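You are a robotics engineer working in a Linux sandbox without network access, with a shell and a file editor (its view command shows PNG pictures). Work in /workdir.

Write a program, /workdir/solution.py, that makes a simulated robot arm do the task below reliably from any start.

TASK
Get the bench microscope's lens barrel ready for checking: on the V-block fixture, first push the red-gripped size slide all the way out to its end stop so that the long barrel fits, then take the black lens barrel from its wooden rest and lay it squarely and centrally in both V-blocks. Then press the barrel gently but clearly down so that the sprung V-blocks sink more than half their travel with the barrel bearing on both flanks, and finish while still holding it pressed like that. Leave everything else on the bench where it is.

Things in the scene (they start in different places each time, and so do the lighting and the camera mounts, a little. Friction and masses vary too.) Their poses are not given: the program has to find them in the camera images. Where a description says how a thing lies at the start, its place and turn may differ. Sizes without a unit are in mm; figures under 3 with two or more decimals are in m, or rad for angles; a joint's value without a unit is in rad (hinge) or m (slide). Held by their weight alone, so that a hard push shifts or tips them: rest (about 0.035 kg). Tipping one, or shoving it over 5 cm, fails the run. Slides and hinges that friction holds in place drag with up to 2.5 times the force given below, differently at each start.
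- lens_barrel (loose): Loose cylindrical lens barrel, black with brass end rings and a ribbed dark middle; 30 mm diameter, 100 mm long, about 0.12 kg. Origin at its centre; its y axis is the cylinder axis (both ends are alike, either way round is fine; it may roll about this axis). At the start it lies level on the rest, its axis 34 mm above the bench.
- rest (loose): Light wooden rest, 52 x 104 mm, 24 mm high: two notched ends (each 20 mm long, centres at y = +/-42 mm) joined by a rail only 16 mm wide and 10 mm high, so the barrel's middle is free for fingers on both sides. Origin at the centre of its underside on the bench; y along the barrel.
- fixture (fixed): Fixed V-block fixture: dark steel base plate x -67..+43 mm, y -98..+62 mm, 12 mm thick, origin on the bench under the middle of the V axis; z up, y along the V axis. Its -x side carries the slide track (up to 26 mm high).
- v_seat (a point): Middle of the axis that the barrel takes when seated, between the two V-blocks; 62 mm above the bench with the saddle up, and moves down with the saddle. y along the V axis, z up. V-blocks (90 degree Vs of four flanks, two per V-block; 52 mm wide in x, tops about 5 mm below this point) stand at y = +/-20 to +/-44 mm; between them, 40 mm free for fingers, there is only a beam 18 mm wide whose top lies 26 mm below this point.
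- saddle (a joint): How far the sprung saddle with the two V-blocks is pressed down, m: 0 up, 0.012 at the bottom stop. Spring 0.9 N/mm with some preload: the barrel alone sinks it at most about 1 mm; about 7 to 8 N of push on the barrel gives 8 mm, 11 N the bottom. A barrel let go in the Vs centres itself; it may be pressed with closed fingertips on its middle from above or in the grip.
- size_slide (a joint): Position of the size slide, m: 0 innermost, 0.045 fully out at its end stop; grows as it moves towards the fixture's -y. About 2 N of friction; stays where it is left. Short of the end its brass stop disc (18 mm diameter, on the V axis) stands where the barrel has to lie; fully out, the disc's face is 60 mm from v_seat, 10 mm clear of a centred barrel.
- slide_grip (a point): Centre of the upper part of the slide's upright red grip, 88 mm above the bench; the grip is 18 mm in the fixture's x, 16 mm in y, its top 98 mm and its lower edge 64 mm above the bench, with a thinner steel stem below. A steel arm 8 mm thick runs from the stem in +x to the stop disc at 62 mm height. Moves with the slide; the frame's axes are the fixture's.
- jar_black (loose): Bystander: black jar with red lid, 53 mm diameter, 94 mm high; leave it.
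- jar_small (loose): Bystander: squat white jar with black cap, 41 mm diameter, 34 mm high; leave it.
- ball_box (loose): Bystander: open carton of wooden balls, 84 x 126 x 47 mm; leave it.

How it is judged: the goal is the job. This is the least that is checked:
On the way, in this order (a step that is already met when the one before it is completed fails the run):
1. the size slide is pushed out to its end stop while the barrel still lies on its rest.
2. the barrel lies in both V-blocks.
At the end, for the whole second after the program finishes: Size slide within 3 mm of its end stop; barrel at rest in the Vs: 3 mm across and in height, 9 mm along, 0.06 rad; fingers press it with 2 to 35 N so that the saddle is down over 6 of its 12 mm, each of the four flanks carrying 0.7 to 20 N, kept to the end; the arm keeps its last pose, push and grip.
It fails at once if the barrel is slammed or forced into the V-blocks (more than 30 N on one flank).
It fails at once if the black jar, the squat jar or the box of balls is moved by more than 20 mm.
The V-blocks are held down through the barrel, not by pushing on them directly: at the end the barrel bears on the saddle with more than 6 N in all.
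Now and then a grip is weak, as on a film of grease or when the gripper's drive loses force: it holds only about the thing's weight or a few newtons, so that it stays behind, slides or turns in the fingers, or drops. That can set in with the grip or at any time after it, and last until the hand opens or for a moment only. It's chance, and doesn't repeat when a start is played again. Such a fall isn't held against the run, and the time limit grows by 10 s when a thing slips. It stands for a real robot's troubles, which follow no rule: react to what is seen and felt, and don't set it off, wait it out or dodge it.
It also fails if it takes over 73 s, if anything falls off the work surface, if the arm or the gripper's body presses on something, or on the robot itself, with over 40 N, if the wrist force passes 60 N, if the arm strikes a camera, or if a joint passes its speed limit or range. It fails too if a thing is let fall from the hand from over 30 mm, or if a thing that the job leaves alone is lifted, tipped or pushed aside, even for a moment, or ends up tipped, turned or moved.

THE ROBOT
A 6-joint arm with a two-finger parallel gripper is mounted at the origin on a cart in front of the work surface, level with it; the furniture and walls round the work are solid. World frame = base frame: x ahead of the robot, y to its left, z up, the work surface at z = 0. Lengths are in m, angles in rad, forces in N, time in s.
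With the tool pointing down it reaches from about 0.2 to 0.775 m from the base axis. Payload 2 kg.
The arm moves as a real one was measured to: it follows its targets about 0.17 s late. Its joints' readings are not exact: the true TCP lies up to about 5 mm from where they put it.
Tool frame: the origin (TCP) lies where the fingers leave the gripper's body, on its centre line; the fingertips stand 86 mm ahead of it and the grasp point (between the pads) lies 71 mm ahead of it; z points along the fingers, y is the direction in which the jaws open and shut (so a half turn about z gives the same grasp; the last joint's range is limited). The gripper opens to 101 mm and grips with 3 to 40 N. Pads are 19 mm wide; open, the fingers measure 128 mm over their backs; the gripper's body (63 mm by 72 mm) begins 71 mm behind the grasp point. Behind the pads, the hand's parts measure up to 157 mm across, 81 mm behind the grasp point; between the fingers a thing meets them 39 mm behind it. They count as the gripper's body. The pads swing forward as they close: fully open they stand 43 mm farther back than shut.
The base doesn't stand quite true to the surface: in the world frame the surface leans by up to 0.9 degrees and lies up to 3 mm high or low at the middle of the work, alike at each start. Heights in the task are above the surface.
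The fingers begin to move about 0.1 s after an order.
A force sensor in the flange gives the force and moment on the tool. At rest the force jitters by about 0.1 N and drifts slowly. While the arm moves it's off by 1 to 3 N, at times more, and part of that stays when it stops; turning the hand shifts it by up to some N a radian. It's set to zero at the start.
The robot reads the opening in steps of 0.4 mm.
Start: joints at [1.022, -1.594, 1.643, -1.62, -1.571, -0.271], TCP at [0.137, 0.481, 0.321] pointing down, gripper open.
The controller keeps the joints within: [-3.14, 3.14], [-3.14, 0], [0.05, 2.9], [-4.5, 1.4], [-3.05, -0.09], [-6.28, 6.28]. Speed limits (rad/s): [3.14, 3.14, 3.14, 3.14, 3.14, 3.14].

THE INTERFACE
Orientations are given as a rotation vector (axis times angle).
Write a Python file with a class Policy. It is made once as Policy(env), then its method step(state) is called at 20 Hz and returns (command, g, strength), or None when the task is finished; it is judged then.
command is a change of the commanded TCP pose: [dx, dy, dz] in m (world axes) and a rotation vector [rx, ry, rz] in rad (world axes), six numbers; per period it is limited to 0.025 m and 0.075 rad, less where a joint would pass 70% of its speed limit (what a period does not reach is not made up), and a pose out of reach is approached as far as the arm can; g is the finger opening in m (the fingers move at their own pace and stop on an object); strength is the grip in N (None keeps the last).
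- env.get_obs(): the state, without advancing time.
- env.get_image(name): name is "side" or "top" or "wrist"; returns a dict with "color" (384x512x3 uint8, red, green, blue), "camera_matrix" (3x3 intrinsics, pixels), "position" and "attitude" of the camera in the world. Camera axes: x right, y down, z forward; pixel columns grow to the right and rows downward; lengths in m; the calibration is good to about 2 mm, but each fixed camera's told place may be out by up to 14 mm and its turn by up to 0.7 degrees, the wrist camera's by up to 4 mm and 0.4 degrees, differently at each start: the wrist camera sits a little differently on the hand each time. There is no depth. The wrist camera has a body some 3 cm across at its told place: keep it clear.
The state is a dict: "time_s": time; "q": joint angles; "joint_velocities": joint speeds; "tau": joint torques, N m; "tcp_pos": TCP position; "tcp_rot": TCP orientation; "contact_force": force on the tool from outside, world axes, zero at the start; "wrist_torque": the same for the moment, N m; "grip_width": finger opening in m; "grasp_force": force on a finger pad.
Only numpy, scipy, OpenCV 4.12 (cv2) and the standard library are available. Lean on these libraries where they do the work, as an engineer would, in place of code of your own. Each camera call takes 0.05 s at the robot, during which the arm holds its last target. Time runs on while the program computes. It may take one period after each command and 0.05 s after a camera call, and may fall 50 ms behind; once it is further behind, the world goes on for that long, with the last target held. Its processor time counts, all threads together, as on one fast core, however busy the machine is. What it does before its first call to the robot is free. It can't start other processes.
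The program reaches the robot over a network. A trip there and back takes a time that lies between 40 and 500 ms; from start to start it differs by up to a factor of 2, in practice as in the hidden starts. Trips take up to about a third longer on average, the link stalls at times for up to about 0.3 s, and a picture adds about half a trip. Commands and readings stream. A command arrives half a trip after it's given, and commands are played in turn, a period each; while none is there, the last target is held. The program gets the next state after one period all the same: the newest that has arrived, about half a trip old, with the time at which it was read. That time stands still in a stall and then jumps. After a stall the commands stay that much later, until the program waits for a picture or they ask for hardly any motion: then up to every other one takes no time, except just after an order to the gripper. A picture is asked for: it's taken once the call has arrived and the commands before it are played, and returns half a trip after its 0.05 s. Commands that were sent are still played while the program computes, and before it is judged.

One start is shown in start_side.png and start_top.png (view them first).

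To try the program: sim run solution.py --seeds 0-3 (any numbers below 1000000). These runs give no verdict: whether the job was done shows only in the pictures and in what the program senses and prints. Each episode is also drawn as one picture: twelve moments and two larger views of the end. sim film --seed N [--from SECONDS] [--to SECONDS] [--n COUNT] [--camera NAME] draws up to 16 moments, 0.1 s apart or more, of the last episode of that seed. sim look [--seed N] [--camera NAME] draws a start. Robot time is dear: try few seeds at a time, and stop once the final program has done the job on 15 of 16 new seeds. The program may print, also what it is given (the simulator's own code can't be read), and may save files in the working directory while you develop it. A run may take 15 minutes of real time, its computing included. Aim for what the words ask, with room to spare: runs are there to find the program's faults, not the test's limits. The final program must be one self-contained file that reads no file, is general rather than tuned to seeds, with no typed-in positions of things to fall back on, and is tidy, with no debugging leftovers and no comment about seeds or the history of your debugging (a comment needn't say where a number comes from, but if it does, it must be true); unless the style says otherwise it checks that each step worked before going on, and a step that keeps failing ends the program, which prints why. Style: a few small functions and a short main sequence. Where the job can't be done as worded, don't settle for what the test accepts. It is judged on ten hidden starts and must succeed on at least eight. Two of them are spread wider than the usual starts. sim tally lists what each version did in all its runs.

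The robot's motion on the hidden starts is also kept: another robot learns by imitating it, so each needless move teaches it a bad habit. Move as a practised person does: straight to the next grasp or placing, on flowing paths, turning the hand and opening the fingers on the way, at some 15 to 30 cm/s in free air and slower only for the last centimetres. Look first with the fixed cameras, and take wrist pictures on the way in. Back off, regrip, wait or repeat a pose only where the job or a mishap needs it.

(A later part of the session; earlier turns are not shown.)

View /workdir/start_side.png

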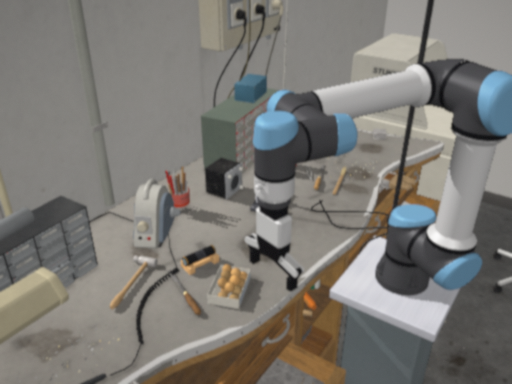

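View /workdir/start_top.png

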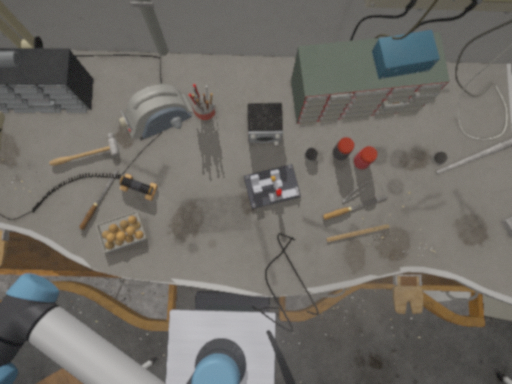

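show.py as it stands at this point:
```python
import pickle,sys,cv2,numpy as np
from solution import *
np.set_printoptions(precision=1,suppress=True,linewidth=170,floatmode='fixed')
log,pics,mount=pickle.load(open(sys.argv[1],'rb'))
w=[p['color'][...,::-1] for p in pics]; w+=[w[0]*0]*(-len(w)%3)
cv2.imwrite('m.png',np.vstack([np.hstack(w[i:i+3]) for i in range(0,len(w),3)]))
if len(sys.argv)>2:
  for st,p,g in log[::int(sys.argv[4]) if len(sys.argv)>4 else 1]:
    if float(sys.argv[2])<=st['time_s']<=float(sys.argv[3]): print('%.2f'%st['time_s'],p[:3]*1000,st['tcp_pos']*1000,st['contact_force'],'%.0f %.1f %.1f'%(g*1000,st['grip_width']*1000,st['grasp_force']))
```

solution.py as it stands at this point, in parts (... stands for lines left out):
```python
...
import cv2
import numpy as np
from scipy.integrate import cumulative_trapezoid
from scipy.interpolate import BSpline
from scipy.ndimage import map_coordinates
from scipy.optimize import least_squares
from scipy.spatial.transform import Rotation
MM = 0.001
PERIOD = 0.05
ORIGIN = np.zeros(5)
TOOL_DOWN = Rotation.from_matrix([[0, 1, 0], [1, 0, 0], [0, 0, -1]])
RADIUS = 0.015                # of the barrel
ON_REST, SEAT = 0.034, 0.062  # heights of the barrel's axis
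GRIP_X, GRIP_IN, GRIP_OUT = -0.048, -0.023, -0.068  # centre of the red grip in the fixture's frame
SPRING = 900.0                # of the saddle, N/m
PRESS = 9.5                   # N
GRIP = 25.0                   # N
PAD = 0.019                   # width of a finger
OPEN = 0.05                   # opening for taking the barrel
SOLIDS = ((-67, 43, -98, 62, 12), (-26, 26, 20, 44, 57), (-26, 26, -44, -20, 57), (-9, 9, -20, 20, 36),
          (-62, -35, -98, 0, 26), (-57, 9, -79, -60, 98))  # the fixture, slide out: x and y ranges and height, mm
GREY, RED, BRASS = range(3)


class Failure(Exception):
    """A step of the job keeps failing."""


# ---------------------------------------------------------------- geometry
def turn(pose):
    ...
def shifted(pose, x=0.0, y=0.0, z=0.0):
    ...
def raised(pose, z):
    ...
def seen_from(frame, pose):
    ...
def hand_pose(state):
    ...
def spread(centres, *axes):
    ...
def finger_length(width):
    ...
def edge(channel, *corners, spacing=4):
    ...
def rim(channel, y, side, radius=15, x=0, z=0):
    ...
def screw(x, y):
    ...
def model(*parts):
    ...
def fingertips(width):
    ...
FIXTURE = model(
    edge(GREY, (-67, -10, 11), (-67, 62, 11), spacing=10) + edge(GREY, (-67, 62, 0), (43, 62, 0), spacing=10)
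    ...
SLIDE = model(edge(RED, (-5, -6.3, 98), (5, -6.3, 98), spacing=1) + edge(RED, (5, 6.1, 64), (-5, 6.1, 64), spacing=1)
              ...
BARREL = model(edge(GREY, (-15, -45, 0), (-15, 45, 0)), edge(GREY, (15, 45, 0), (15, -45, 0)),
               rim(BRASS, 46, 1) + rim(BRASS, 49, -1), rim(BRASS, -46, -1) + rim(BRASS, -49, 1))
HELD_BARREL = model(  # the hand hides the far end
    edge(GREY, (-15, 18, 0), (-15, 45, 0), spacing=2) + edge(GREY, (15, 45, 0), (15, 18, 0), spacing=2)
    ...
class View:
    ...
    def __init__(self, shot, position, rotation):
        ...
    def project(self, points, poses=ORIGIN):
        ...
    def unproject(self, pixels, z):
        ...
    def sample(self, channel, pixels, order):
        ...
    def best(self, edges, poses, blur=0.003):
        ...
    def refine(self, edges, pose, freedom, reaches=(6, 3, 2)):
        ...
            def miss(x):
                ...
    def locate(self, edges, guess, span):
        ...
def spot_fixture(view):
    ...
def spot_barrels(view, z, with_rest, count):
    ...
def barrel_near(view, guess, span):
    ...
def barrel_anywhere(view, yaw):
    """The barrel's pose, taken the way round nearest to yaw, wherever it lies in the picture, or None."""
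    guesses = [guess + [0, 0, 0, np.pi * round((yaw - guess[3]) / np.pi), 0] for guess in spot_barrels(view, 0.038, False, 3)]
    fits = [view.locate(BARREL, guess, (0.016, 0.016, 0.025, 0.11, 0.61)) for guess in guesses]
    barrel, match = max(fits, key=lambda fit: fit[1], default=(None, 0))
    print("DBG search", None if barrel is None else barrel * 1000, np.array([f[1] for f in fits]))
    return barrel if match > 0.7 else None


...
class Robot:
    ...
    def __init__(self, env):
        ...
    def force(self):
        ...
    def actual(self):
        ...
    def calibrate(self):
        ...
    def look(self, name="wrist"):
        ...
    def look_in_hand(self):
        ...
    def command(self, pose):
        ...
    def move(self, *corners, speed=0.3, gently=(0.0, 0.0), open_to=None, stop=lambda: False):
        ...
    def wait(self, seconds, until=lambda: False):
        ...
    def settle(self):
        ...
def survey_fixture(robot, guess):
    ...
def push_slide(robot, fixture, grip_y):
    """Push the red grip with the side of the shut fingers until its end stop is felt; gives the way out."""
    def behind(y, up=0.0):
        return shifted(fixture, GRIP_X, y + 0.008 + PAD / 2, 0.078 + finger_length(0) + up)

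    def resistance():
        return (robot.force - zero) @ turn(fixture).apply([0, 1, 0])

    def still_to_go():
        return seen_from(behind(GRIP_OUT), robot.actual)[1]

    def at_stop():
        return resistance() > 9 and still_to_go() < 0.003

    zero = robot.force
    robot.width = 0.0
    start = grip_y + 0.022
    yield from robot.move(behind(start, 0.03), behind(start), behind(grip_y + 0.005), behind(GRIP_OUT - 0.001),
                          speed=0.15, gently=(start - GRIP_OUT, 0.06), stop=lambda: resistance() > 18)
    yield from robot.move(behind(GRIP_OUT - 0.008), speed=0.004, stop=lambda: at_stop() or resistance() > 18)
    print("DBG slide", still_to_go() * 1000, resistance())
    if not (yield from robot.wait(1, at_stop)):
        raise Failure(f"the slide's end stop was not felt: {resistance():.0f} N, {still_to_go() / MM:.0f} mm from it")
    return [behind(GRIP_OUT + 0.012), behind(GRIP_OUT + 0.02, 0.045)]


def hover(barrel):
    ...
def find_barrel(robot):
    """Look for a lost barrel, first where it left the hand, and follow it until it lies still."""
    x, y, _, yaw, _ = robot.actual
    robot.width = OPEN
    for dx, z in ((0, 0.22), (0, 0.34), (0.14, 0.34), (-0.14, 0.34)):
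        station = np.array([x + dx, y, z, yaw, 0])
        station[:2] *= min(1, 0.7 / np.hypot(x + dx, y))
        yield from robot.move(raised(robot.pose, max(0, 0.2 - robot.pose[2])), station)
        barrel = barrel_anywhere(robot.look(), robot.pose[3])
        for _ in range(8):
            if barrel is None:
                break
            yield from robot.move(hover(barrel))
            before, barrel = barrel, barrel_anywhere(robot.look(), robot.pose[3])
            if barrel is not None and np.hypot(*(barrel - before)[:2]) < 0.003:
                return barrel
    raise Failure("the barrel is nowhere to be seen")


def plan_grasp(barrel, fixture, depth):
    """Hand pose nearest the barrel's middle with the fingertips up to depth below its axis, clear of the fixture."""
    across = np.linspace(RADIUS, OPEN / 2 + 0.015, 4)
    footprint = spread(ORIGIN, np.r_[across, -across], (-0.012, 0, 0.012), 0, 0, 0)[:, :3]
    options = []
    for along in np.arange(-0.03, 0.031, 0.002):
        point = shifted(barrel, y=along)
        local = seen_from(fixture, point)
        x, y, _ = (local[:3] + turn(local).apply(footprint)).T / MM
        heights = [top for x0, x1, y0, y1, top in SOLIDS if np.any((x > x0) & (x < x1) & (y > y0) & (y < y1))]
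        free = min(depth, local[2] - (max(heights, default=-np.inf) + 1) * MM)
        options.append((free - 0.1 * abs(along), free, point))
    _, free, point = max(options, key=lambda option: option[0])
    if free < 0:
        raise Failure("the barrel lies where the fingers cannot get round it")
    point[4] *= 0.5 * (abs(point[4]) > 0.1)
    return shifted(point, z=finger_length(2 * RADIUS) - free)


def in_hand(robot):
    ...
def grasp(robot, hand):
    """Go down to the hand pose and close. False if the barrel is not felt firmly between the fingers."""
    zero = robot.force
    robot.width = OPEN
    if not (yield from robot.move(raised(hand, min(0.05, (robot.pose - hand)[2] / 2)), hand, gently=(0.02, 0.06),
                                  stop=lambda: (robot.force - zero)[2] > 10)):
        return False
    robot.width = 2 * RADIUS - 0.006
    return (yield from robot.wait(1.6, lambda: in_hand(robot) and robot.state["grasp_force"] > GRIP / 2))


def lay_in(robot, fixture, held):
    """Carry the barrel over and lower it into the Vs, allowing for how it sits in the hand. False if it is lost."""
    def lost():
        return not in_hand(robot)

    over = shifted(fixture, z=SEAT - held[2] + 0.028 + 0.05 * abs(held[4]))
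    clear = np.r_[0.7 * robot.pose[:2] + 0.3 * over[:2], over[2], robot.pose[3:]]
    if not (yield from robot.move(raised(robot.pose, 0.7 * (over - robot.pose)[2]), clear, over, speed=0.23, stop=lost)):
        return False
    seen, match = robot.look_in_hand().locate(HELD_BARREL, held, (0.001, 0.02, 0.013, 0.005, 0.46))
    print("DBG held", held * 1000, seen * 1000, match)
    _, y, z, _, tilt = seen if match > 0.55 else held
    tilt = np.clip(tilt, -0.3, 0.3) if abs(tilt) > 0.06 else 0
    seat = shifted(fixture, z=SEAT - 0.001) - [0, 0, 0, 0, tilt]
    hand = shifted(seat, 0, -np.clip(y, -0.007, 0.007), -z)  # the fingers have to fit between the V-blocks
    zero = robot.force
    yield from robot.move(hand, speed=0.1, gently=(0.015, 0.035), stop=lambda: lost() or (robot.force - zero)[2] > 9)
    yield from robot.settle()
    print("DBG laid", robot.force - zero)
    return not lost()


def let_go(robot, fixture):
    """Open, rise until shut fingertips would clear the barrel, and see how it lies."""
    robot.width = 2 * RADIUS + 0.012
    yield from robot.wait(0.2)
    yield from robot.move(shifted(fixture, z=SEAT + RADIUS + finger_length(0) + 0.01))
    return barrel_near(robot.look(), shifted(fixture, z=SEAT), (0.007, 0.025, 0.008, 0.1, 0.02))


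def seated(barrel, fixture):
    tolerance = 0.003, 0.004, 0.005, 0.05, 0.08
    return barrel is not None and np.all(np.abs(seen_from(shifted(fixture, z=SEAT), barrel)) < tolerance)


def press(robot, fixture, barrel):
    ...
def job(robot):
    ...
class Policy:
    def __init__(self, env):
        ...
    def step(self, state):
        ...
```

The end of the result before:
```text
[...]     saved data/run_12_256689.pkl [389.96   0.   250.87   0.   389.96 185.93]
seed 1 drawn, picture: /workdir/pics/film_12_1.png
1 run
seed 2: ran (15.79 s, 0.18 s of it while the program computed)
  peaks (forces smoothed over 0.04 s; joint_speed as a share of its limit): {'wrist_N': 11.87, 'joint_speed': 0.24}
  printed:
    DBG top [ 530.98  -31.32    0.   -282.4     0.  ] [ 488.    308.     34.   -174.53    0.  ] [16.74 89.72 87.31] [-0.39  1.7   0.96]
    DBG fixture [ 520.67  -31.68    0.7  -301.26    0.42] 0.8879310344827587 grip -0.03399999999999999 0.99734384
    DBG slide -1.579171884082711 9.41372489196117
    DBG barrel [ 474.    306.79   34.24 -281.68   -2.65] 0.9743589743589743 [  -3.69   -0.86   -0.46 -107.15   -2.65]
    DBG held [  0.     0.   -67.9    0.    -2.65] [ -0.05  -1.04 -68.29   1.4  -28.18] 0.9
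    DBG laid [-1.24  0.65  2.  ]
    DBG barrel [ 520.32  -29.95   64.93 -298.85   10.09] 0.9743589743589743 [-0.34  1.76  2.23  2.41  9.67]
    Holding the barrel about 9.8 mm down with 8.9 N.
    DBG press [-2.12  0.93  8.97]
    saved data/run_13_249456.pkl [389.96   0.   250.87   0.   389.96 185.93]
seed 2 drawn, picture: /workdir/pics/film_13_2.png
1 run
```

```bash
cd /workdir; sim film --seed 8 --from 11.5 --to 13.75 --n 8 --camera wrist; sim film --seed 2 --from 11.5 --to 15.7 --n 12 --camera wrist; python3 show.py data/run_13_249456.pkl 11.3 16 2
```

View /workdir/pics/film_11_8.png

```text
picture: /workdir/pics/part_1_8.png
picture: /workdir/pics/part_2_2.png
11.31 [520.8 -31.1 141.2] [520.7 -31.5 154.5] [-0.2 -0.5 -0.4] 24 29.0 23.4
11.41 [520.9 -31.0 137.8] [520.7 -31.3 149.0] [ 0.0 -0.5 -0.9] 24 29.0 23.4
11.51 [520.9 -30.9 134.4] [520.7 -31.2 144.4] [ 0.1 -0.4 -1.4] 24 29.0 23.4
11.61 [520.9 -30.8 131.1] [520.8 -31.1 140.6] [-0.3  0.2 -0.1] 24 32.1 0.0
11.70 [520.9 -30.8 131.1] [520.9 -31.0 137.5] [ 0.1 -0.4  0.1] 24 35.9 0.0
11.81 [520.9 -30.8 131.1] [520.9 -30.9 134.0] [ 0.6 -0.6  0.4] 24 34.0 0.0
11.91 [520.9 -30.8 131.1] [520.7 -30.8 132.0] [-2.3  0.3  2.4] 42 28.7 25.7
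12.01 [520.9 -30.8 131.1] [520.8 -30.8 131.4] [-2.8 -0.0  3.3] 42 28.7 25.7
12.11 [520.9 -30.9 134.8] [520.9 -30.8 131.2] [ 0.3 -0.3  0.2] 42 37.1 0.0
12.21 [520.8 -31.1 144.9] [520.9 -30.8 131.1] [ 0.4 -0.4 -0.1] 42 42.0 0.0
12.31 [520.7 -31.4 159.8] [520.9 -30.8 132.6] [ 0.6 -0.4 -0.6] 42 42.0 0.0
12.41 [520.7 -31.7 169.9] [520.8 -30.9 138.2] [-0.1 -0.1 -0.7] 42 42.0 0.0
12.51 [520.6 -31.7 173.6] [520.9 -31.2 148.8] [ 0.6 -1.1 -0.4] 42 42.0 0.0
12.77 [520.6 -31.7 171.4] [520.8 -31.7 170.9] [ 0.2 -0.1  0.3] 0 42.0 0.0
12.87 [520.6 -31.7 170.6] [520.7 -31.8 172.7] [-0.4 -0.0  0.5] 0 42.0 0.0
12.97 [520.6 -31.7 170.6] [520.7 -31.8 172.4] [-0.0 -0.4 -0.0] 0 32.9 0.0
13.07 [520.6 -31.7 169.4] [520.6 -31.7 171.3] [ 0.2 -0.2 -0.6] 0 19.9 0.0
13.17 [520.6 -31.7 167.0] [520.6 -31.7 170.8] [-0.1 -0.4  0.1] 0 7.3 0.0
13.27 [520.6 -31.7 164.6] [520.7 -31.8 170.3] [-0.1  0.0  0.2] 0 0.0 0.0
13.37 [520.6 -31.7 162.2] [520.7 -31.7 168.7] [-0.0 -0.3  0.1] 0 -0.0 0.0
13.46 [520.6 -31.7 159.8] [520.7 -31.8 166.8] [-0.2 -0.7  0.3] 0 -0.0 0.0
13.56 [520.6 -31.7 157.6] [520.7 -31.8 164.5] [-0.5 -0.2  1.3] 0 0.0 0.5
13.67 [520.6 -31.7 156.7] [520.7 -31.8 162.0] [-0.4  0.0  3.6] 0 0.0 1.8
13.77 [520.6 -31.7 156.0] [520.7 -31.8 159.8] [-0.9  0.3  4.8] 0 0.0 2.7
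13.87 [520.6 -31.7 155.7] [520.8 -31.8 158.3] [-1.2  0.1  6.3] 0 0.0 3.3
13.97 [520.6 -31.7 155.7] [520.8 -31.8 157.3] [-1.8  0.4  7.6] 0 0.0 3.8
14.07 [520.6 -31.7 155.5] [520.8 -31.8 156.6] [-1.8  0.4  7.9] 0 0.0 4.0
14.17 [520.6 -31.7 155.5] [520.8 -31.8 156.4] [-1.9  0.4  8.2] 0 0.0 4.1
14.27 [520.6 -31.7 155.5] [520.8 -31.8 156.2] [-2.2  0.7  8.3] 0 0.0 4.2
14.37 [520.6 -31.7 155.5] [520.8 -31.8 156.1] [-2.1  0.7  8.3] 0 0.0 4.2
```

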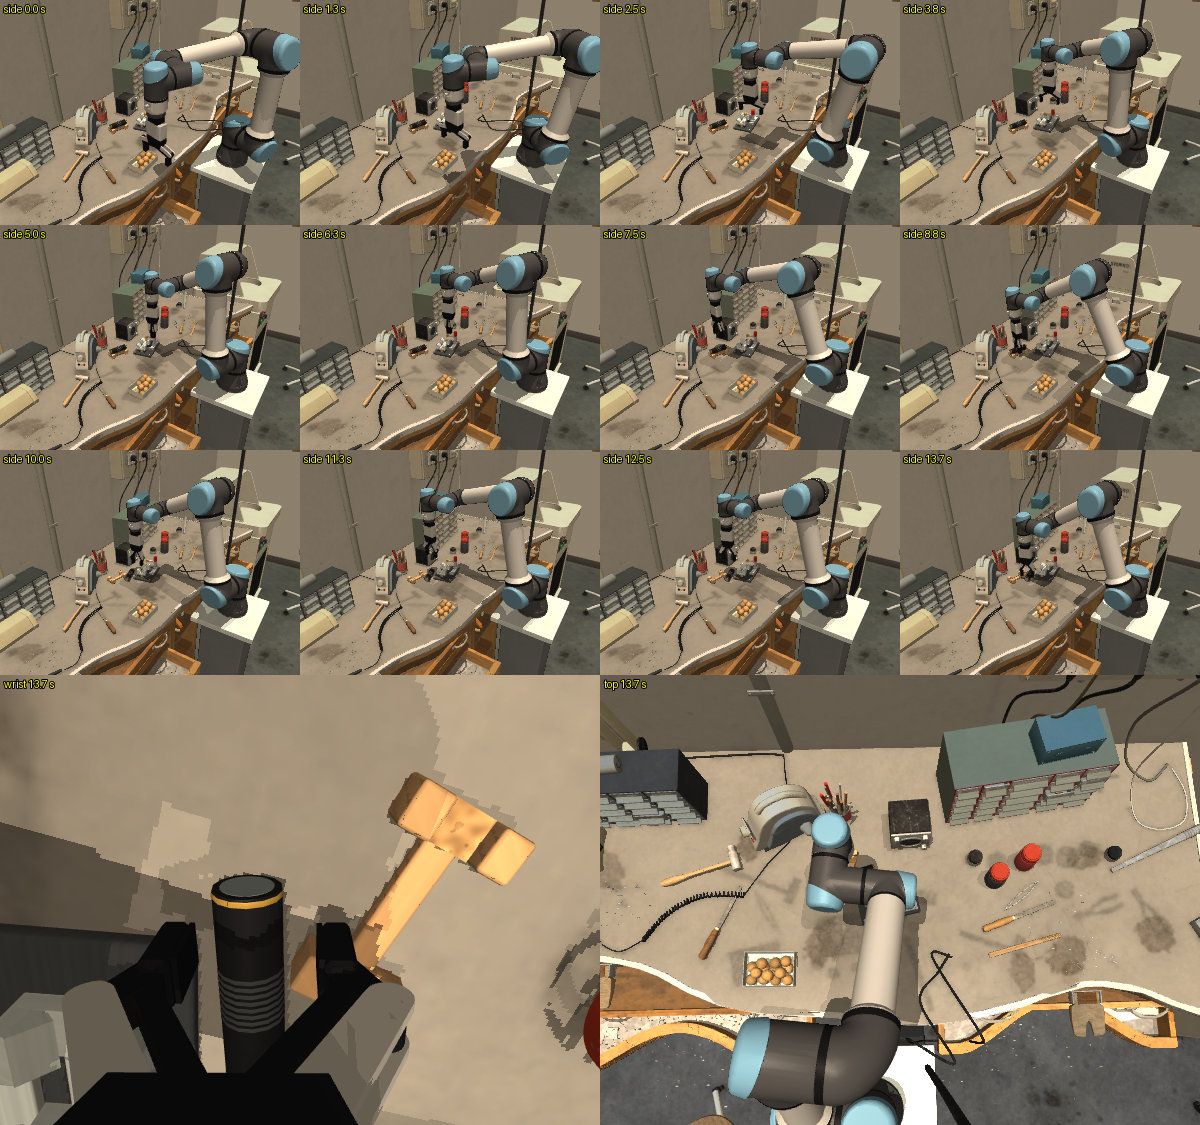

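```bash
cd /workdir; python3 - <<'E'
import re
s=open('solution.py').read()
s=re.sub(r'^ *print\("DBG.*\n','',s,flags=re.M)
a=s.index('SOLIDS = (('); b=s.index('GREY, RED, BRASS =')
s=s[:a]+s[b:]
s=s.replace('''GREY, RED, BRASS = range(3)
''','''GREY, RED, BRASS = range(3)   # colour channels

# What the fingertips must not land on, as boxes (x0, x1, y0, y1, top) in mm; the slide is out.
FIXTURE_BOXES = ((-67, 43, -98, 62, 12), (-26, 26, 20, 44, 57), (-26, 26, -44, -20, 57), (-9, 9, -20, 20, 36),
                 (-62, -35, -98, 0, 26), (-57, 9, -79, -60, 98))
REST_BOXES = (-29, 29, 29, 55, 26), (-29, 29, -55, -29, 26), (-11, 11, -32, 32, 12)
''')
s=s.replace("OPEN = 0.05                   # opening for taking the barrel","OPEN = 0.044                  # opening for taking and leaving the barrel")
s=s.replace("robot.width = 2 * RADIUS + 0.012","robot.width = OPEN")
a=s.index('def plan_grasp'); b=s.index('def lay_in')
s=s[:a]+'''def floor_under(hand, obstacles):
    """The highest known thing under the open fingers."""
    across = np.linspace(RADIUS, OPEN / 2 + 0.015, 5)
    footprint = spread(ORIGIN, np.r_[across, -across], (-0.012, 0, 0.012), 0, 0, 0)[:, :3]
    floor = -np.inf
    for frame, boxes in obstacles:
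        local = seen_from(frame, hand)
        x, y, _ = (local[:3] + turn(local).apply(footprint)).T / MM
        for x0, x1, y0, y1, top in boxes:
            if np.any((x > x0) & (x < x1) & (y > y0) & (y < y1)):
                floor = max(floor, hand[2] - local[2] + top * MM)
    return floor


def plan_grasp(barrel, bench, obstacles):
    """The hand pose near the barrel's middle at which the fingertips get well below its axis."""
    options = []
    for along in np.linspace(-0.03, 0.03, 31):
        point = shifted(barrel, y=along)
        depth = min(np.clip(point[2] - bench - 0.01, 0.009, 0.015), point[2] - floor_under(point, obstacles) - MM)
        options.append((min(depth, 0.009) - 0.1 * abs(along), depth, point))
    _, depth, point = max(options, key=lambda option: option[0])
    if depth < 0:
        raise Failure("the barrel lies where the fingers cannot get round it")
    point[4] = point[4] / 2 if abs(point[4]) > 0.1 else 0
    return shifted(point, z=finger_length(2 * RADIUS) - depth)


def in_hand(robot):
    return abs(robot.state["grip_width"] - 2 * RADIUS) < 0.0035


def grasp(robot, hand, obstacles, wary):
    """Go down and close. False if the barrel is not felt firmly, or a finger lands on something, which is noted."""
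    zero = robot.force
    gently, limit = ((0.025, 0.008), 6) if wary else ((0.02, 0.06), 10)
    way = raised(hand, min(0.05, (robot.pose - hand)[2] / 2)), hand
    if not (yield from robot.move(*way, gently=gently, stop=lambda: (robot.force - zero)[2] > limit)):
        obstacles.append((shifted(robot.actual, z=-finger_length(OPEN)), [(-40, 40, -10, 10, 2)]))
        return False
    robot.width = 2 * RADIUS - 0.006
    return (yield from robot.wait(1.6, lambda: in_hand(robot) and robot.state["grasp_force"] > GRIP / 2))


'''+s[b:]
a=s.index('def job'); b=s.index('class Policy')
s=s[:a]+'''def seat_barrel(robot, fixture, barrel):
    """Take the barrel from its rest and, after a mishap, from wherever it lies, until it is seen in the Vs."""
    on_rest = barrel
    obstacles = [(fixture, FIXTURE_BOXES), (shifted(on_rest, z=-ON_REST), REST_BOXES)]
    for _ in range(6):
        hand = plan_grasp(barrel, fixture[2], obstacles)
        stray = all(np.linalg.norm(seen_from(place, barrel)[[0, 2]]) > 0.005 for place in (on_rest, shifted(fixture, z=SEAT)))
        laid = (yield from grasp(robot, hand, obstacles, stray)) and (yield from lay_in(robot, fixture, seen_from(hand, barrel)))
        barrel = (yield from let_go(robot, fixture)) if laid else None
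        if barrel is None:
            barrel = yield from find_barrel(robot)
        error = seen_from(shifted(fixture, z=SEAT), barrel)
        print(f"Barrel from its seat, across, along, up: {np.round(error[:3] / MM, 1)} mm, turned {error[3]:.3f} rad.")
        if np.all(np.abs(error) < (0.003, 0.004, 0.005, 0.05, 0.08)):
            return barrel
    raise Failure("the barrel could not be laid in the V-blocks")


def job(robot):
    top = robot.look("top")
    robot.calibrate()
    rough = spot_fixture(top)
    guess, = spot_barrels(top, ON_REST, with_rest=True, count=1)

    fixture, grip_y = yield from survey_fixture(robot, rough)
    way_out = yield from push_slide(robot, fixture, grip_y)

    guess[:3] += (fixture - rough)[:3]  # the top camera's error is much the same at the barrel
    yield from robot.move(*way_out, hover(guess), open_to=OPEN)
    barrel = barrel_near(robot.look(), guess, (0.025, 0.025, 0.008, 0.21, 0.005))
    if barrel is None:
        barrel = yield from find_barrel(robot)

    barrel = yield from seat_barrel(robot, fixture, barrel)
    yield from press(robot, fixture, barrel)


'''+s[b:]
a=s.index('def seated'); b=s.index('def press')
s=s[:a]+s[b:]
s=s.replace('''    x, y, _, yaw, _ = robot.actual
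''','''    print("The barrel is not where it should be; looking for it.")
    x, y, _, yaw, _ = robot.actual
''')
s=s.replace('''    return [behind(GRIP_OUT + 0.012)''','''    print(f"Slide at its end stop: {resistance():.0f} N, {-still_to_go() / MM:.1f} mm past where it was expected.")
    return [behind(GRIP_OUT + 0.012)''')
s=s.replace("spot_barrels(view, 0.038, False, 3)]","spot_barrels(view, 0.038, False, 3)]")
open('solution.py','w').write(s)
E
cat solution.py; for k in "8 17" "5 16"; do set -- $k; (cat solution.py hooks.txt; echo "DROP=$2"; cat inject.txt) > drop.py; sim run drop.py --seeds $1; done
```

```text
"""Push the fixture's size slide out, lay the lens barrel in the V-blocks and hold it pressed down.

A pose is (x, y, z, yaw, pitch) of a frame with z up and y along the barrel or the V axis. The hand's
frame stands at the TCP, its jaws open along x and the wrist camera is on its +y side.
"""
import cv2
import numpy as np
from scipy.integrate import cumulative_trapezoid
from scipy.interpolate import BSpline
from scipy.ndimage import map_coordinates
from scipy.optimize import least_squares
from scipy.spatial.transform import Rotation

MM = 0.001
PERIOD = 0.05
ORIGIN = np.zeros(5)
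TOOL_DOWN = Rotation.from_matrix([[0, 1, 0], [1, 0, 0], [0, 0, -1]])
RADIUS = 0.015                # of the barrel
ON_REST, SEAT = 0.034, 0.062  # heights of the barrel's axis
GRIP_X, GRIP_IN, GRIP_OUT = -0.048, -0.023, -0.068  # centre of the red grip in the fixture's frame
SPRING = 900.0                # of the saddle, N/m
PRESS = 9.5                   # N
GRIP = 25.0                   # N
PAD = 0.019                   # width of a finger
OPEN = 0.044                  # opening for taking and leaving the barrel
GREY, RED, BRASS = range(3)   # colour channels

# What the fingertips must not land on, as boxes (x0, x1, y0, y1, top) in mm; the slide is out.
FIXTURE_BOXES = ((-67, 43, -98, 62, 12), (-26, 26, 20, 44, 57), (-26, 26, -44, -20, 57), (-9, 9, -20, 20, 36),
                 (-62, -35, -98, 0, 26), (-57, 9, -79, -60, 98))
REST_BOXES = (-29, 29, 29, 55, 26), (-29, 29, -55, -29, 26), (-11, 11, -32, 32, 12)


class Failure(Exception):
    """A step of the job keeps failing."""


# ---------------------------------------------------------------- geometry

def turn(pose):
    return Rotation.from_euler("ZX", np.asarray(pose)[..., 3:5])


def shifted(pose, x=0.0, y=0.0, z=0.0):
    """The pose moved along its own axes."""
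    return np.concatenate([pose[..., :3] + turn(pose).apply([x, y, z]), pose[..., 3:]], axis=-1)


def raised(pose, z):
    return pose + [0, 0, z, 0, 0]


def seen_from(frame, pose):
    return np.r_[turn(frame).inv().apply(pose[:3] - frame[:3]), pose[3:] - frame[3:]]


def hand_pose(state):
    rotation = Rotation.from_rotvec(state["tcp_rot"]) * TOOL_DOWN.inv()
    return np.r_[state["tcp_pos"], rotation.as_euler("ZXY")[:2]]


def spread(centres, *axes):
    """All poses that differ from one of the centres by a point of the grid."""
    grid = np.stack(np.meshgrid(*axes), -1).reshape(-1, 5)
    return (np.atleast_2d(centres)[:, None] + grid).reshape(-1, 5)


def finger_length(width):
    """From the TCP to the fingertips, which swing back on an arc as they open."""
    return 0.031 + 0.055 * np.sqrt(1 - (0.058 + width / 0.11) ** 2)


# ---------------------------------------------------------------- edge models (mm)

def edge(channel, *corners, spacing=4):
    """Rows (point, tangent, channel) along a polyline. Seen from above, the channel is higher on its left."""
    rows = []
    for a, b in zip(np.array(corners[:-1], float), np.array(corners[1:], float)):
        length = np.linalg.norm(b - a)
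        n = int(np.ceil(length / spacing))
        rows += [[*(a + (b - a) * (i + 0.5) / n) * MM, *(b - a) / length, channel] for i in range(n)]
    return rows


def rim(channel, y, side, radius=15, x=0, z=0):
    """Edge over the top of a cylinder along y, with the channel higher towards side * y."""
    return edge(channel, *[(x + radius * np.sin(a), y, z + radius * np.cos(a)) for a in side * np.linspace(-1, 1, 9)])


def screw(x, y):
    return edge(GREY, *[(x + 5 * np.cos(a), y + 5 * np.sin(a), 15) for a in np.linspace(0, 2 * np.pi, 9)])


def model(*parts):
    """Edge rows numbered by part; a match has to show every part."""
    return np.array([[*row, i] for i, rows in enumerate(parts) for row in rows])


def fingertips(width):
    x, z = width / 2 / MM, 2 - finger_length(width) / MM
    return model(edge(GREY, (-x - 11, 9.5, z), (-x - 4, 9.5, z), spacing=1) + edge(GREY, (-x, 7, z), (-x, -7, z), spacing=2),
                 edge(GREY, (x + 4, 9.5, z), (x + 11, 9.5, z), spacing=1) + edge(GREY, (x, -7, z), (x, 7, z), spacing=2))


FIXTURE = model(
    edge(GREY, (-67, -10, 11), (-67, 62, 11), spacing=10) + edge(GREY, (-67, 62, 0), (43, 62, 0), spacing=10)
    + edge(GREY, (43, 62, 11), (43, -98, 11), (-30, -98, 11), spacing=10)
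    + edge(GREY, (-26, 44, 57), (-26, 20, 57), (-17, 20, 57)) + edge(GREY, (17, 20, 57), (26, 20, 57), (26, 44, 57))
    + edge(GREY, (-26, -20, 57), (-26, -44, 57)) + edge(GREY, (17, -44, 57), (26, -44, 57), (26, -20, 57))
    + edge(GREY, (-9, 16, 36), (-9, -16, 36)) + edge(GREY, (9, -16, 36), (9, 16, 36))
    + screw(-58, 52.5) + screw(34, 52.5) + screw(34, -88.5))
SLIDE = model(edge(RED, (-5, -6.3, 98), (5, -6.3, 98), spacing=1) + edge(RED, (5, 6.1, 64), (-5, 6.1, 64), spacing=1)
              + rim(BRASS, -2, 1, radius=9, x=48, z=62))
BARREL = model(edge(GREY, (-15, -45, 0), (-15, 45, 0)), edge(GREY, (15, 45, 0), (15, -45, 0)),
               rim(BRASS, 46, 1) + rim(BRASS, 49, -1), rim(BRASS, -46, -1) + rim(BRASS, -49, 1))
HELD_BARREL = model(  # the hand hides the far end
    edge(GREY, (-15, 18, 0), (-15, 45, 0), spacing=2) + edge(GREY, (15, 45, 0), (15, 18, 0), spacing=2)
    + rim(GREY, 13.5, -1) + rim(GREY, -13.5, 1), rim(BRASS, 46, 1) + rim(BRASS, 49, -1))


# ---------------------------------------------------------------- vision

class View:
    """One picture and the camera it was taken with."""

    def __init__(self, shot, position, rotation):
        r, g, b = cv2.split(shot["color"].astype(np.float32))
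        self.planes = np.stack([(r + g + b) / 3, r - g, g - b])
        self.position = np.asarray(position)
        self.matrix = shot["camera_matrix"] @ rotation.as_matrix().T

    def project(self, points, poses=ORIGIN):
        p = points @ (self.matrix @ turn(poses).as_matrix()).swapaxes(-1, -2)
        p += ((poses[..., :3] - self.position) @ self.matrix.T)[..., None, :]
        return p[..., :2] / p[..., 2:]

    def unproject(self, pixels, z):
        rays = np.c_[pixels, np.ones(len(pixels))] @ np.linalg.inv(self.matrix).T
        return self.position + rays * (z - self.position[2]) / rays[:, 2:]

    def sample(self, channel, pixels, order):
        where = [np.broadcast_to(channel, pixels.shape[:-1]), pixels[..., 1], pixels[..., 0]]
        return map_coordinates(self.planes, where, order=order, mode="nearest")

    def best(self, edges, poses, blur=0.003):
        """The pose whose edges show the clearest contrast, and that contrast (0 to 1)."""
        left = np.cross([0, 0, 1], edges[:, 3:6])
        high, low = (self.sample(edges[:, 6], self.project(edges[:, :3] + d * left, poses), 0) for d in (0.0015, -blur))
        contrast = np.tanh((high - low) / 25)
        by_part = np.stack([contrast[:, edges[:, 7] == part].mean(1) for part in np.unique(edges[:, 7])])
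        score = (by_part.mean(0) + by_part.min(0)) / 2
        return poses[score.argmax()], score.max()

    def refine(self, edges, pose, freedom, reaches=(6, 3, 2)):
        """Fit the pose to the picture's edges; also gives the share of the model that lies on one."""
        x = np.zeros(5)
        for reach in reaches:
            pixels = self.project(edges[:, :3], pose + x * freedom)
            tangent = self.project(edges[:, :3] + MM * edges[:, 3:6], pose + x * freedom) - pixels
            normal = tangent[:, ::-1] * [1, -1] / np.linalg.norm(tangent, axis=1, keepdims=True)
            steps = np.arange(-reach - 1, reach + 1.1, 0.25)
            profile = self.sample(edges[:, 6], pixels + steps[:, None, None] * normal, 1)
            rise, steps = profile[8:] - profile[:-8], steps[4:-4]
            near_peak = np.abs(steps[:, None] - steps[rise.argmax(0)]) <= 1.5
            weight = np.maximum(rise - 0.7 * rise.max(0), 0) * near_peak + 1e-9
            found = pixels + normal * (steps @ weight / weight.sum(0))[:, None]
            seen = rise.max(0) > 6

            def miss(x):
                return ((self.project(edges[:, :3], pose + x * freedom) - found) * normal).sum(1)[seen]

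            x = least_squares(lambda x: np.r_[2 * miss(x), x / 2], x, max_nfev=15,
                              loss="soft_l1" if reach > 3 else "cauchy").x
        return pose + x * freedom, np.sum(np.abs(miss(x)) < 1) / len(edges)

    def locate(self, edges, guess, span):
        """Search within +/- span of the guess, then refine."""
        axes = [step * np.arange(-(s // step), s // step + 1) for s, step in zip(span, (0.003, 0.003, 0.012, 0.05, 0.15))]
        pose, _ = self.best(edges[::2], spread(guess, *axes))
        return self.refine(edges, pose, np.minimum(span, (0.01, 0.01, 0.01, 0.1, 0.1)))


def spot_fixture(view):
    """Try the fixture's model round every red spot, as if that were the slide's grip."""
    red = view.planes[RED] > 0.9 * view.planes[GREY] + 10
    spots = view.unproject(cv2.connectedComponentsWithStats(red.astype(np.uint8))[3][1:], 0.09)
    spots = spots[np.hypot(spots[:, 0], spots[:, 1]) < 0.8]
    if not len(spots):
        raise Failure("the top camera shows no red grip")
    grips = spread(np.pad(spots[:, :2], ((0, 0), (0, 3))), 0, 0, 0, np.radians(np.arange(-180, 180, 8)), 0)
    poses = np.vstack([shifted(grips, -GRIP_X, -y) for y in np.linspace(GRIP_IN, GRIP_OUT, 7)])
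    pose, _ = view.best(FIXTURE[::2], poses, 0.006)
    near = np.linspace(-1, 1, 7)
    pose, score = view.best(FIXTURE, spread(pose, 0.006 * near, 0.006 * near, 0, 0.1 * near, 0), 0.005)
    if score < 0.3:
        raise Failure("the top camera does not show the fixture")
    return pose


def spot_barrels(view, z, with_rest, count):
    """The places within reach that look most like the barrel, matched in a plan view of grey and warmth."""
    cell, half = 0.004, 16
    x, y = np.meshgrid(np.arange(0.1, 0.85, cell), np.arange(-0.7, 0.7, cell), indexing="ij")
    pixels = view.project(np.stack([x, y, np.full_like(x, z)], -1)).astype(np.float32)
    colours = np.dstack([view.planes[GREY], 1.5 * (view.planes[RED] + view.planes[BRASS])])
    plan = cv2.remap(colours, pixels, None, cv2.INTER_LINEAR, borderMode=cv2.BORDER_REPLICATE)
    brass = (view.planes[BRASS] > 0.35 * view.planes[GREY] + 8).astype(np.uint8)
    brass = cv2.dilate(cv2.remap(cv2.dilate(brass, None), pixels, None, cv2.INTER_NEAREST), np.ones((7, 7)))
    a, b = np.mgrid[-half:half + 1, -half:half + 1] * cell / MM
    yaws, scores = np.radians(np.arange(-90, 90, 10)), []
    for yaw in yaws:
        across, along = np.abs(a * np.cos(yaw) + b * np.sin(yaw)), np.abs(b * np.cos(yaw) - a * np.sin(yaw))
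        template = np.full((*a.shape, 2), (120, 20), np.float32)
        if with_rest:
            template[(across < 26) & (along > 32) & (along < 52)] = 140, 130
        template[(across < 15) & (along < 50)] = 130, 170
        template[(across < 15) & (along < 46)] = 35, 0
        scores.append(cv2.matchTemplate(plan, cv2.GaussianBlur(template, (0, 0), 0.8), cv2.TM_CCOEFF_NORMED))
        if not with_rest:  # only its rings tell a bare barrel from the black fingers
            end = np.round(0.048 / cell * np.array([-np.sin(yaw), np.cos(yaw)])).astype(int)
            scores[-1] *= (np.roll(brass, end, (0, 1)) & np.roll(brass, -end, (0, 1)))[half:-half, half:-half]
    x, y, pixels = (grid[half:-half, half:-half] for grid in (x, y, pixels))
    pictured = np.all((pixels > 20) & (pixels < np.array(colours.shape[1::-1]) - 20), -1)
    score = np.max(scores, 0) * pictured * (np.hypot(x, y) > 0.22) * (np.hypot(x, y) < 0.78)
    yaw, poses = yaws[np.argmax(scores, 0)], []
    while len(poses) < count and score.max() > 0:
        at = np.unravel_index(score.argmax(), score.shape)
        poses.append(np.array([x[at], y[at], z, yaw[at], 0]))
        score[np.hypot(x - x[at], y - y[at]) < 0.03] = 0
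    return poses


def barrel_near(view, guess, span):
    """The barrel's pose within span of the guess, or None."""
    barrel, match = view.locate(BARREL, guess, span)
    return barrel if match > 0.7 else None


def barrel_anywhere(view, yaw):
    """The barrel's pose, taken the way round nearest to yaw, wherever it lies in the picture, or None."""
    guesses = [guess + [0, 0, 0, np.pi * round((yaw - guess[3]) / np.pi), 0] for guess in spot_barrels(view, 0.038, False, 3)]
    fits = [view.locate(BARREL, guess, (0.016, 0.016, 0.025, 0.11, 0.61)) for guess in guesses]
    barrel, match = max(fits, key=lambda fit: fit[1], default=(None, 0))
    return barrel if match > 0.7 else None


# ---------------------------------------------------------------- the robot

class Robot:
    """The commanded pose and the senses. Its motions are generators of one command per period."""

    def __init__(self, env):
        self.env = env
        self.state = env.get_obs()
        self.pose = hand_pose(self.state)
        self.width = self.state["grip_width"]
        self.mount = None

    @property
    def force(self):
        return self.state["contact_force"]

    @property
    def actual(self):
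        return hand_pose(self.state)

    def calibrate(self):
        """With the arm at rest, find from the fingertips where the wrist camera really sits on the hand."""
        shot = self.env.get_image("wrist")
        to_hand = turn(self.pose).inv()
        told = to_hand.apply(shot["position"] - self.pose[:3])
        rotation = to_hand * Rotation.from_rotvec(shot["attitude"])
        tips, match = View(shot, told, rotation).refine(
            fingertips(self.width), ORIGIN, np.array([0.004, 0.004, 0.004, 0, 0]), (14, 6, 3, 2))
        self.mount = told, rotation, -tips[:3] * (match > 0.5)

    def look(self, name="wrist"):
        shot = self.env.get_image(name)
        self.state = self.env.get_obs()
        position, rotation = shot["position"], Rotation.from_rotvec(shot["attitude"])
        if name == "wrist":
            position = position + (rotation * self.mount[1].inv()).apply(self.mount[2])
        return View(shot, position, rotation)

    def look_in_hand(self):
        told, rotation, error = self.mount
        return View(self.env.get_image("wrist"), told + error, rotation)

    def command(self, pose):
        change = np.r_[pose[:3] - self.pose[:3], (turn(pose) * turn(self.pose).inv()).as_rotvec()]
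        self.pose = pose
        return change

    def move(self, *corners, speed=0.3, gently=(0.0, 0.0), open_to=None, stop=lambda: False):
        """Follow the corners, rounded off, the last gently[0] m at gently[1] m/s. False if stopped early."""
        points = np.array([self.pose, *corners])
        degree = min(2, len(corners))
        knots = np.pad(np.linspace(0, 1, len(points) - degree + 1), degree, "edge")
        path = BSpline(knots, points, degree)(np.linspace(0, 1, 400))
        s = np.r_[0, np.cumsum(np.linalg.norm(np.diff(path, axis=0) * [1, 1, 1, 0.25, 0.25], axis=1))]
        acceleration = 0.7
        squared = np.minimum(2 * acceleration * np.minimum(s, s[-1] - s), speed ** 2)
        if gently[0]:
            squared = np.minimum(squared, gently[1] ** 2 + 2 * acceleration * np.maximum(s[-1] - gently[0] - s, 0))
        times = cumulative_trapezoid(1 / np.maximum(np.sqrt(squared), min(speed, 0.01)), s, initial=0)
        for t in np.linspace(0, times[-1], int(times[-1] / PERIOD) + 2)[1:]:
            if stop():
                return False
            if open_to and t > times[-1] / 3:
                self.width = open_to
            yield self.command(np.array([np.interp(t, times, column) for column in path.T]))
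        return True

    def wait(self, seconds, until=lambda: False):
        for _ in range(round(seconds / PERIOD)):
            if until():
                return True
            yield np.zeros(6)
        return False

    def settle(self):
        """Wait until the readings show the arm at its target."""
        yield from self.wait(1.5, lambda: np.linalg.norm((self.actual - self.pose)[:3]) < 0.002)


# ---------------------------------------------------------------- the job

def survey_fixture(robot, guess):
    """Fly over the fixture; gives its pose and the y of the slide's grip on it."""
    for y in (0, -0.025, 0.025):
        yield from robot.move(shifted(guess, -0.035, y, 0.22))
        view = robot.look()
        fixture, match = view.locate(FIXTURE, guess, (0.04, 0.04, 0.008, 0.16, 0.005))
        if match > 0.45:
            ys = np.arange(GRIP_OUT - 0.003, GRIP_IN + 0.004, MM)
            grip, score = view.best(SLIDE, np.array([shifted(fixture, GRIP_X, y) for y in ys]))
            return fixture, seen_from(fixture, grip)[1] if score > 0.4 else GRIP_IN
    raise Failure("the wrist camera does not show the fixture")


def push_slide(robot, fixture, grip_y):
    """Push the red grip with the side of the shut fingers until its end stop is felt; gives the way out."""
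    def behind(y, up=0.0):
        return shifted(fixture, GRIP_X, y + 0.008 + PAD / 2, 0.078 + finger_length(0) + up)

    def resistance():
        return (robot.force - zero) @ turn(fixture).apply([0, 1, 0])

    def still_to_go():
        return seen_from(behind(GRIP_OUT), robot.actual)[1]

    def at_stop():
        return resistance() > 9 and still_to_go() < 0.003

    zero = robot.force
    robot.width = 0.0
    start = grip_y + 0.022
    yield from robot.move(behind(start, 0.03), behind(start), behind(grip_y + 0.005), behind(GRIP_OUT - 0.001),
                          speed=0.15, gently=(start - GRIP_OUT, 0.06), stop=lambda: resistance() > 18)
    yield from robot.move(behind(GRIP_OUT - 0.008), speed=0.004, stop=lambda: at_stop() or resistance() > 18)
    if not (yield from robot.wait(1, at_stop)):
        raise Failure(f"the slide's end stop was not felt: {resistance():.0f} N, {still_to_go() / MM:.0f} mm from it")
    print(f"Slide at its end stop: {resistance():.0f} N, {-still_to_go() / MM:.1f} mm past where it was expected.")
    return [behind(GRIP_OUT + 0.012), behind(GRIP_OUT + 0.02, 0.045)]


def hover(barrel):
    """Where the hand stands for a close picture of the barrel."""
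    return shifted(barrel * [1, 1, 1, 1, 0], 0, -0.01, 0.17)


def find_barrel(robot):
    """Look for a lost barrel, first where it left the hand, and follow it until it lies still."""
    print("The barrel is not where it should be; looking for it.")
    x, y, _, yaw, _ = robot.actual
    robot.width = OPEN
    for dx, z in ((0, 0.22), (0, 0.34), (0.14, 0.34), (-0.14, 0.34)):
        station = np.array([x + dx, y, z, yaw, 0])
        station[:2] *= min(1, 0.7 / np.hypot(x + dx, y))
        yield from robot.move(raised(robot.pose, max(0, 0.2 - robot.pose[2])), station)
        barrel = barrel_anywhere(robot.look(), robot.pose[3])
        for _ in range(8):
            if barrel is None:
                break
            yield from robot.move(hover(barrel))
            before, barrel = barrel, barrel_anywhere(robot.look(), robot.pose[3])
            if barrel is not None and np.hypot(*(barrel - before)[:2]) < 0.003:
                return barrel
    raise Failure("the barrel is nowhere to be seen")


def floor_under(hand, obstacles):
    """The highest known thing under the open fingers."""
    across = np.linspace(RADIUS, OPEN / 2 + 0.015, 5)
    footprint = spread(ORIGIN, np.r_[across, -across], (-0.012, 0, 0.012), 0, 0, 0)[:, :3]
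    floor = -np.inf
    for frame, boxes in obstacles:
        local = seen_from(frame, hand)
        x, y, _ = (local[:3] + turn(local).apply(footprint)).T / MM
        for x0, x1, y0, y1, top in boxes:
            if np.any((x > x0) & (x < x1) & (y > y0) & (y < y1)):
                floor = max(floor, hand[2] - local[2] + top * MM)
    return floor


def plan_grasp(barrel, bench, obstacles):
    """The hand pose near the barrel's middle at which the fingertips get well below its axis."""
    options = []
    for along in np.linspace(-0.03, 0.03, 31):
        point = shifted(barrel, y=along)
        depth = min(np.clip(point[2] - bench - 0.01, 0.009, 0.015), point[2] - floor_under(point, obstacles) - MM)
        options.append((min(depth, 0.009) - 0.1 * abs(along), depth, point))
    _, depth, point = max(options, key=lambda option: option[0])
    if depth < 0:
        raise Failure("the barrel lies where the fingers cannot get round it")
    point[4] = point[4] / 2 if abs(point[4]) > 0.1 else 0
    return shifted(point, z=finger_length(2 * RADIUS) - depth)


def in_hand(robot):
    return abs(robot.state["grip_width"] - 2 * RADIUS) < 0.0035


def grasp(robot, hand, obstacles, wary):
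    """Go down and close. False if the barrel is not felt firmly, or a finger lands on something, which is noted."""
    zero = robot.force
    gently, limit = ((0.025, 0.008), 6) if wary else ((0.02, 0.06), 10)
    way = raised(hand, min(0.05, (robot.pose - hand)[2] / 2)), hand
    if not (yield from robot.move(*way, gently=gently, stop=lambda: (robot.force - zero)[2] > limit)):
        obstacles.append((shifted(robot.actual, z=-finger_length(OPEN)), [(-40, 40, -10, 10, 2)]))
        return False
    robot.width = 2 * RADIUS - 0.006
    return (yield from robot.wait(1.6, lambda: in_hand(robot) and robot.state["grasp_force"] > GRIP / 2))


def lay_in(robot, fixture, held):
    """Carry the barrel over and lower it into the Vs, allowing for how it sits in the hand. False if it is lost."""
    def lost():
        return not in_hand(robot)

    over = shifted(fixture, z=SEAT - held[2] + 0.028 + 0.05 * abs(held[4]))
    clear = np.r_[0.7 * robot.pose[:2] + 0.3 * over[:2], over[2], robot.pose[3:]]
    if not (yield from robot.move(raised(robot.pose, 0.7 * (over - robot.pose)[2]), clear, over, speed=0.23, stop=lost)):
        return False
    seen, match = robot.look_in_hand().locate(HELD_BARREL, held, (0.001, 0.02, 0.013, 0.005, 0.46))
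    _, y, z, _, tilt = seen if match > 0.55 else held
    tilt = np.clip(tilt, -0.3, 0.3) if abs(tilt) > 0.06 else 0
    seat = shifted(fixture, z=SEAT - 0.001) - [0, 0, 0, 0, tilt]
    hand = shifted(seat, 0, -np.clip(y, -0.007, 0.007), -z)  # the fingers have to fit between the V-blocks
    zero = robot.force
    yield from robot.move(hand, speed=0.1, gently=(0.015, 0.035), stop=lambda: lost() or (robot.force - zero)[2] > 9)
    yield from robot.settle()
    return not lost()


def let_go(robot, fixture):
    """Open, rise until shut fingertips would clear the barrel, and see how it lies."""
    robot.width = OPEN
    yield from robot.wait(0.2)
    yield from robot.move(shifted(fixture, z=SEAT + RADIUS + finger_length(0) + 0.01))
    return barrel_near(robot.look(), shifted(fixture, z=SEAT), (0.007, 0.025, 0.008, 0.1, 0.02))


def press(robot, fixture, barrel):
    """Press on the barrel's middle with the shut fingertips until the saddle's spring pushes back with PRESS."""
    robot.width = 0.0
    yield from robot.move(shifted(fixture, z=SEAT + RADIUS + finger_length(0) + 0.007))
    yield from robot.wait(0.2)
    yield from robot.settle()
    zero = robot.force
    touch = barrel[2] + RADIUS + finger_length(0)
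    steady = 0
    for _ in range(round(6 / PERIOD)):
        push, z = (robot.force - zero)[2], robot.actual[2]
        # Height and force are read together, so this goal holds however late the readings are.
        goal = np.clip(z - (PRESS - push) / SPRING, touch - 0.013, touch - 0.008)
        yield robot.command(raised(robot.pose, np.clip(0.4 * (goal - robot.pose[2]), -0.0012, 0.0012)))
        steady = steady + 1 if 7.5 < push < 20 and touch - z > 0.0065 else 0
        if steady == 10:
            print(f"Holding the barrel about {(touch - z) / MM:.1f} mm down with {push:.1f} N.")
            return
    raise Failure(f"the saddle does not give as it should: {push:.1f} N at {(touch - z) / MM:.1f} mm")


def seat_barrel(robot, fixture, barrel):
    """Take the barrel from its rest and, after a mishap, from wherever it lies, until it is seen in the Vs."""
    on_rest = barrel
    obstacles = [(fixture, FIXTURE_BOXES), (shifted(on_rest, z=-ON_REST), REST_BOXES)]
    for _ in range(6):
        hand = plan_grasp(barrel, fixture[2], obstacles)
        stray = all(np.linalg.norm(seen_from(place, barrel)[[0, 2]]) > 0.005 for place in (on_rest, shifted(fixture, z=SEAT)))
        laid = (yield from grasp(robot, hand, obstacles, stray)) and (yield from lay_in(robot, fixture, seen_from(hand, barrel)))
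        barrel = (yield from let_go(robot, fixture)) if laid else None
        if barrel is None:
            barrel = yield from find_barrel(robot)
        error = seen_from(shifted(fixture, z=SEAT), barrel)
        print(f"Barrel from its seat, across, along, up: {np.round(error[:3] / MM, 1)} mm, turned {error[3]:.3f} rad.")
        if np.all(np.abs(error) < (0.003, 0.004, 0.005, 0.05, 0.08)):
            return barrel
    raise Failure("the barrel could not be laid in the V-blocks")


def job(robot):
    top = robot.look("top")
    robot.calibrate()
    rough = spot_fixture(top)
    guess, = spot_barrels(top, ON_REST, with_rest=True, count=1)

    fixture, grip_y = yield from survey_fixture(robot, rough)
    way_out = yield from push_slide(robot, fixture, grip_y)

    guess[:3] += (fixture - rough)[:3]  # the top camera's error is much the same at the barrel
    yield from robot.move(*way_out, hover(guess), open_to=OPEN)
    barrel = barrel_near(robot.look(), guess, (0.025, 0.025, 0.008, 0.21, 0.005))
    if barrel is None:
        barrel = yield from find_barrel(robot)

    barrel = yield from seat_barrel(robot, fixture, barrel)
    yield from press(robot, fixture, barrel)


class Policy:
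    def __init__(self, env):
        self.robot = Robot(env)
        self.job = job(self.robot)

    def step(self, state):
        self.robot.state = state
        try:
            return next(self.job), self.robot.width, GRIP
        except StopIteration:
            return None
        except Failure as reason:
            print("Giving up:", reason)
            return None
seed 8: ran (29.17 s, 1.25 s of it while the program computed)
  peaks (forces smoothed over 0.04 s; joint_speed as a share of its limit): {'wrist_N': 14.42, 'joint_speed': 0.32}
  printed:
    Slide at its end stop: 10 N, 1.2 mm past where it was expected.
    The barrel is not where it should be; looking for it.
    Barrel from its seat, across, along, up: [ 75.2  55.6 -43.8] mm, turned -0.247 rad.
    Barrel from its seat, across, along, up: [-1.1 18.4  0.5] mm, turned 0.004 rad.
    Barrel from its seat, across, along, up: [-1.2  5.   0. ] mm, turned 0.004 rad.
    Barrel from its seat, across, along, up: [-1.3  0.4  0.2] mm, turned 0.004 rad.
    Holding the barrel about 7.8 mm down with 9.0 N.
    saved data/run_14_235804.pkl [389.96   0.   250.87   0.   389.96 185.93]
seed 8 drawn, picture: /workdir/pics/film_14_8.png
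1 run
seed 5: ran (25.81 s, 1.66 s of it while the program computed)
  peaks (forces smoothed over 0.04 s; joint_speed as a share of its limit): {'wrist_N': 15.28, 'joint_speed': 0.31}
  printed:
    Slide at its end stop: 10 N, 1.8 mm past where it was expected.
    The barrel is not where it should be; looking for it.
    Barrel from its seat, across, along, up: [ 42.3 144.8 -47.1] mm, turned -0.490 rad.
    Barrel from its seat, across, along, up: [-0.8  0.4  0.7] mm, turned 0.002 rad.
    Holding the barrel about 8.6 mm down with 8.9 N.
    saved data/run_15_237105.pkl [389.96   0.   250.87   0.   389.96 185.93]
seed 5 drawn, picture: /workdir/pics/film_15_5.png
1 run
```

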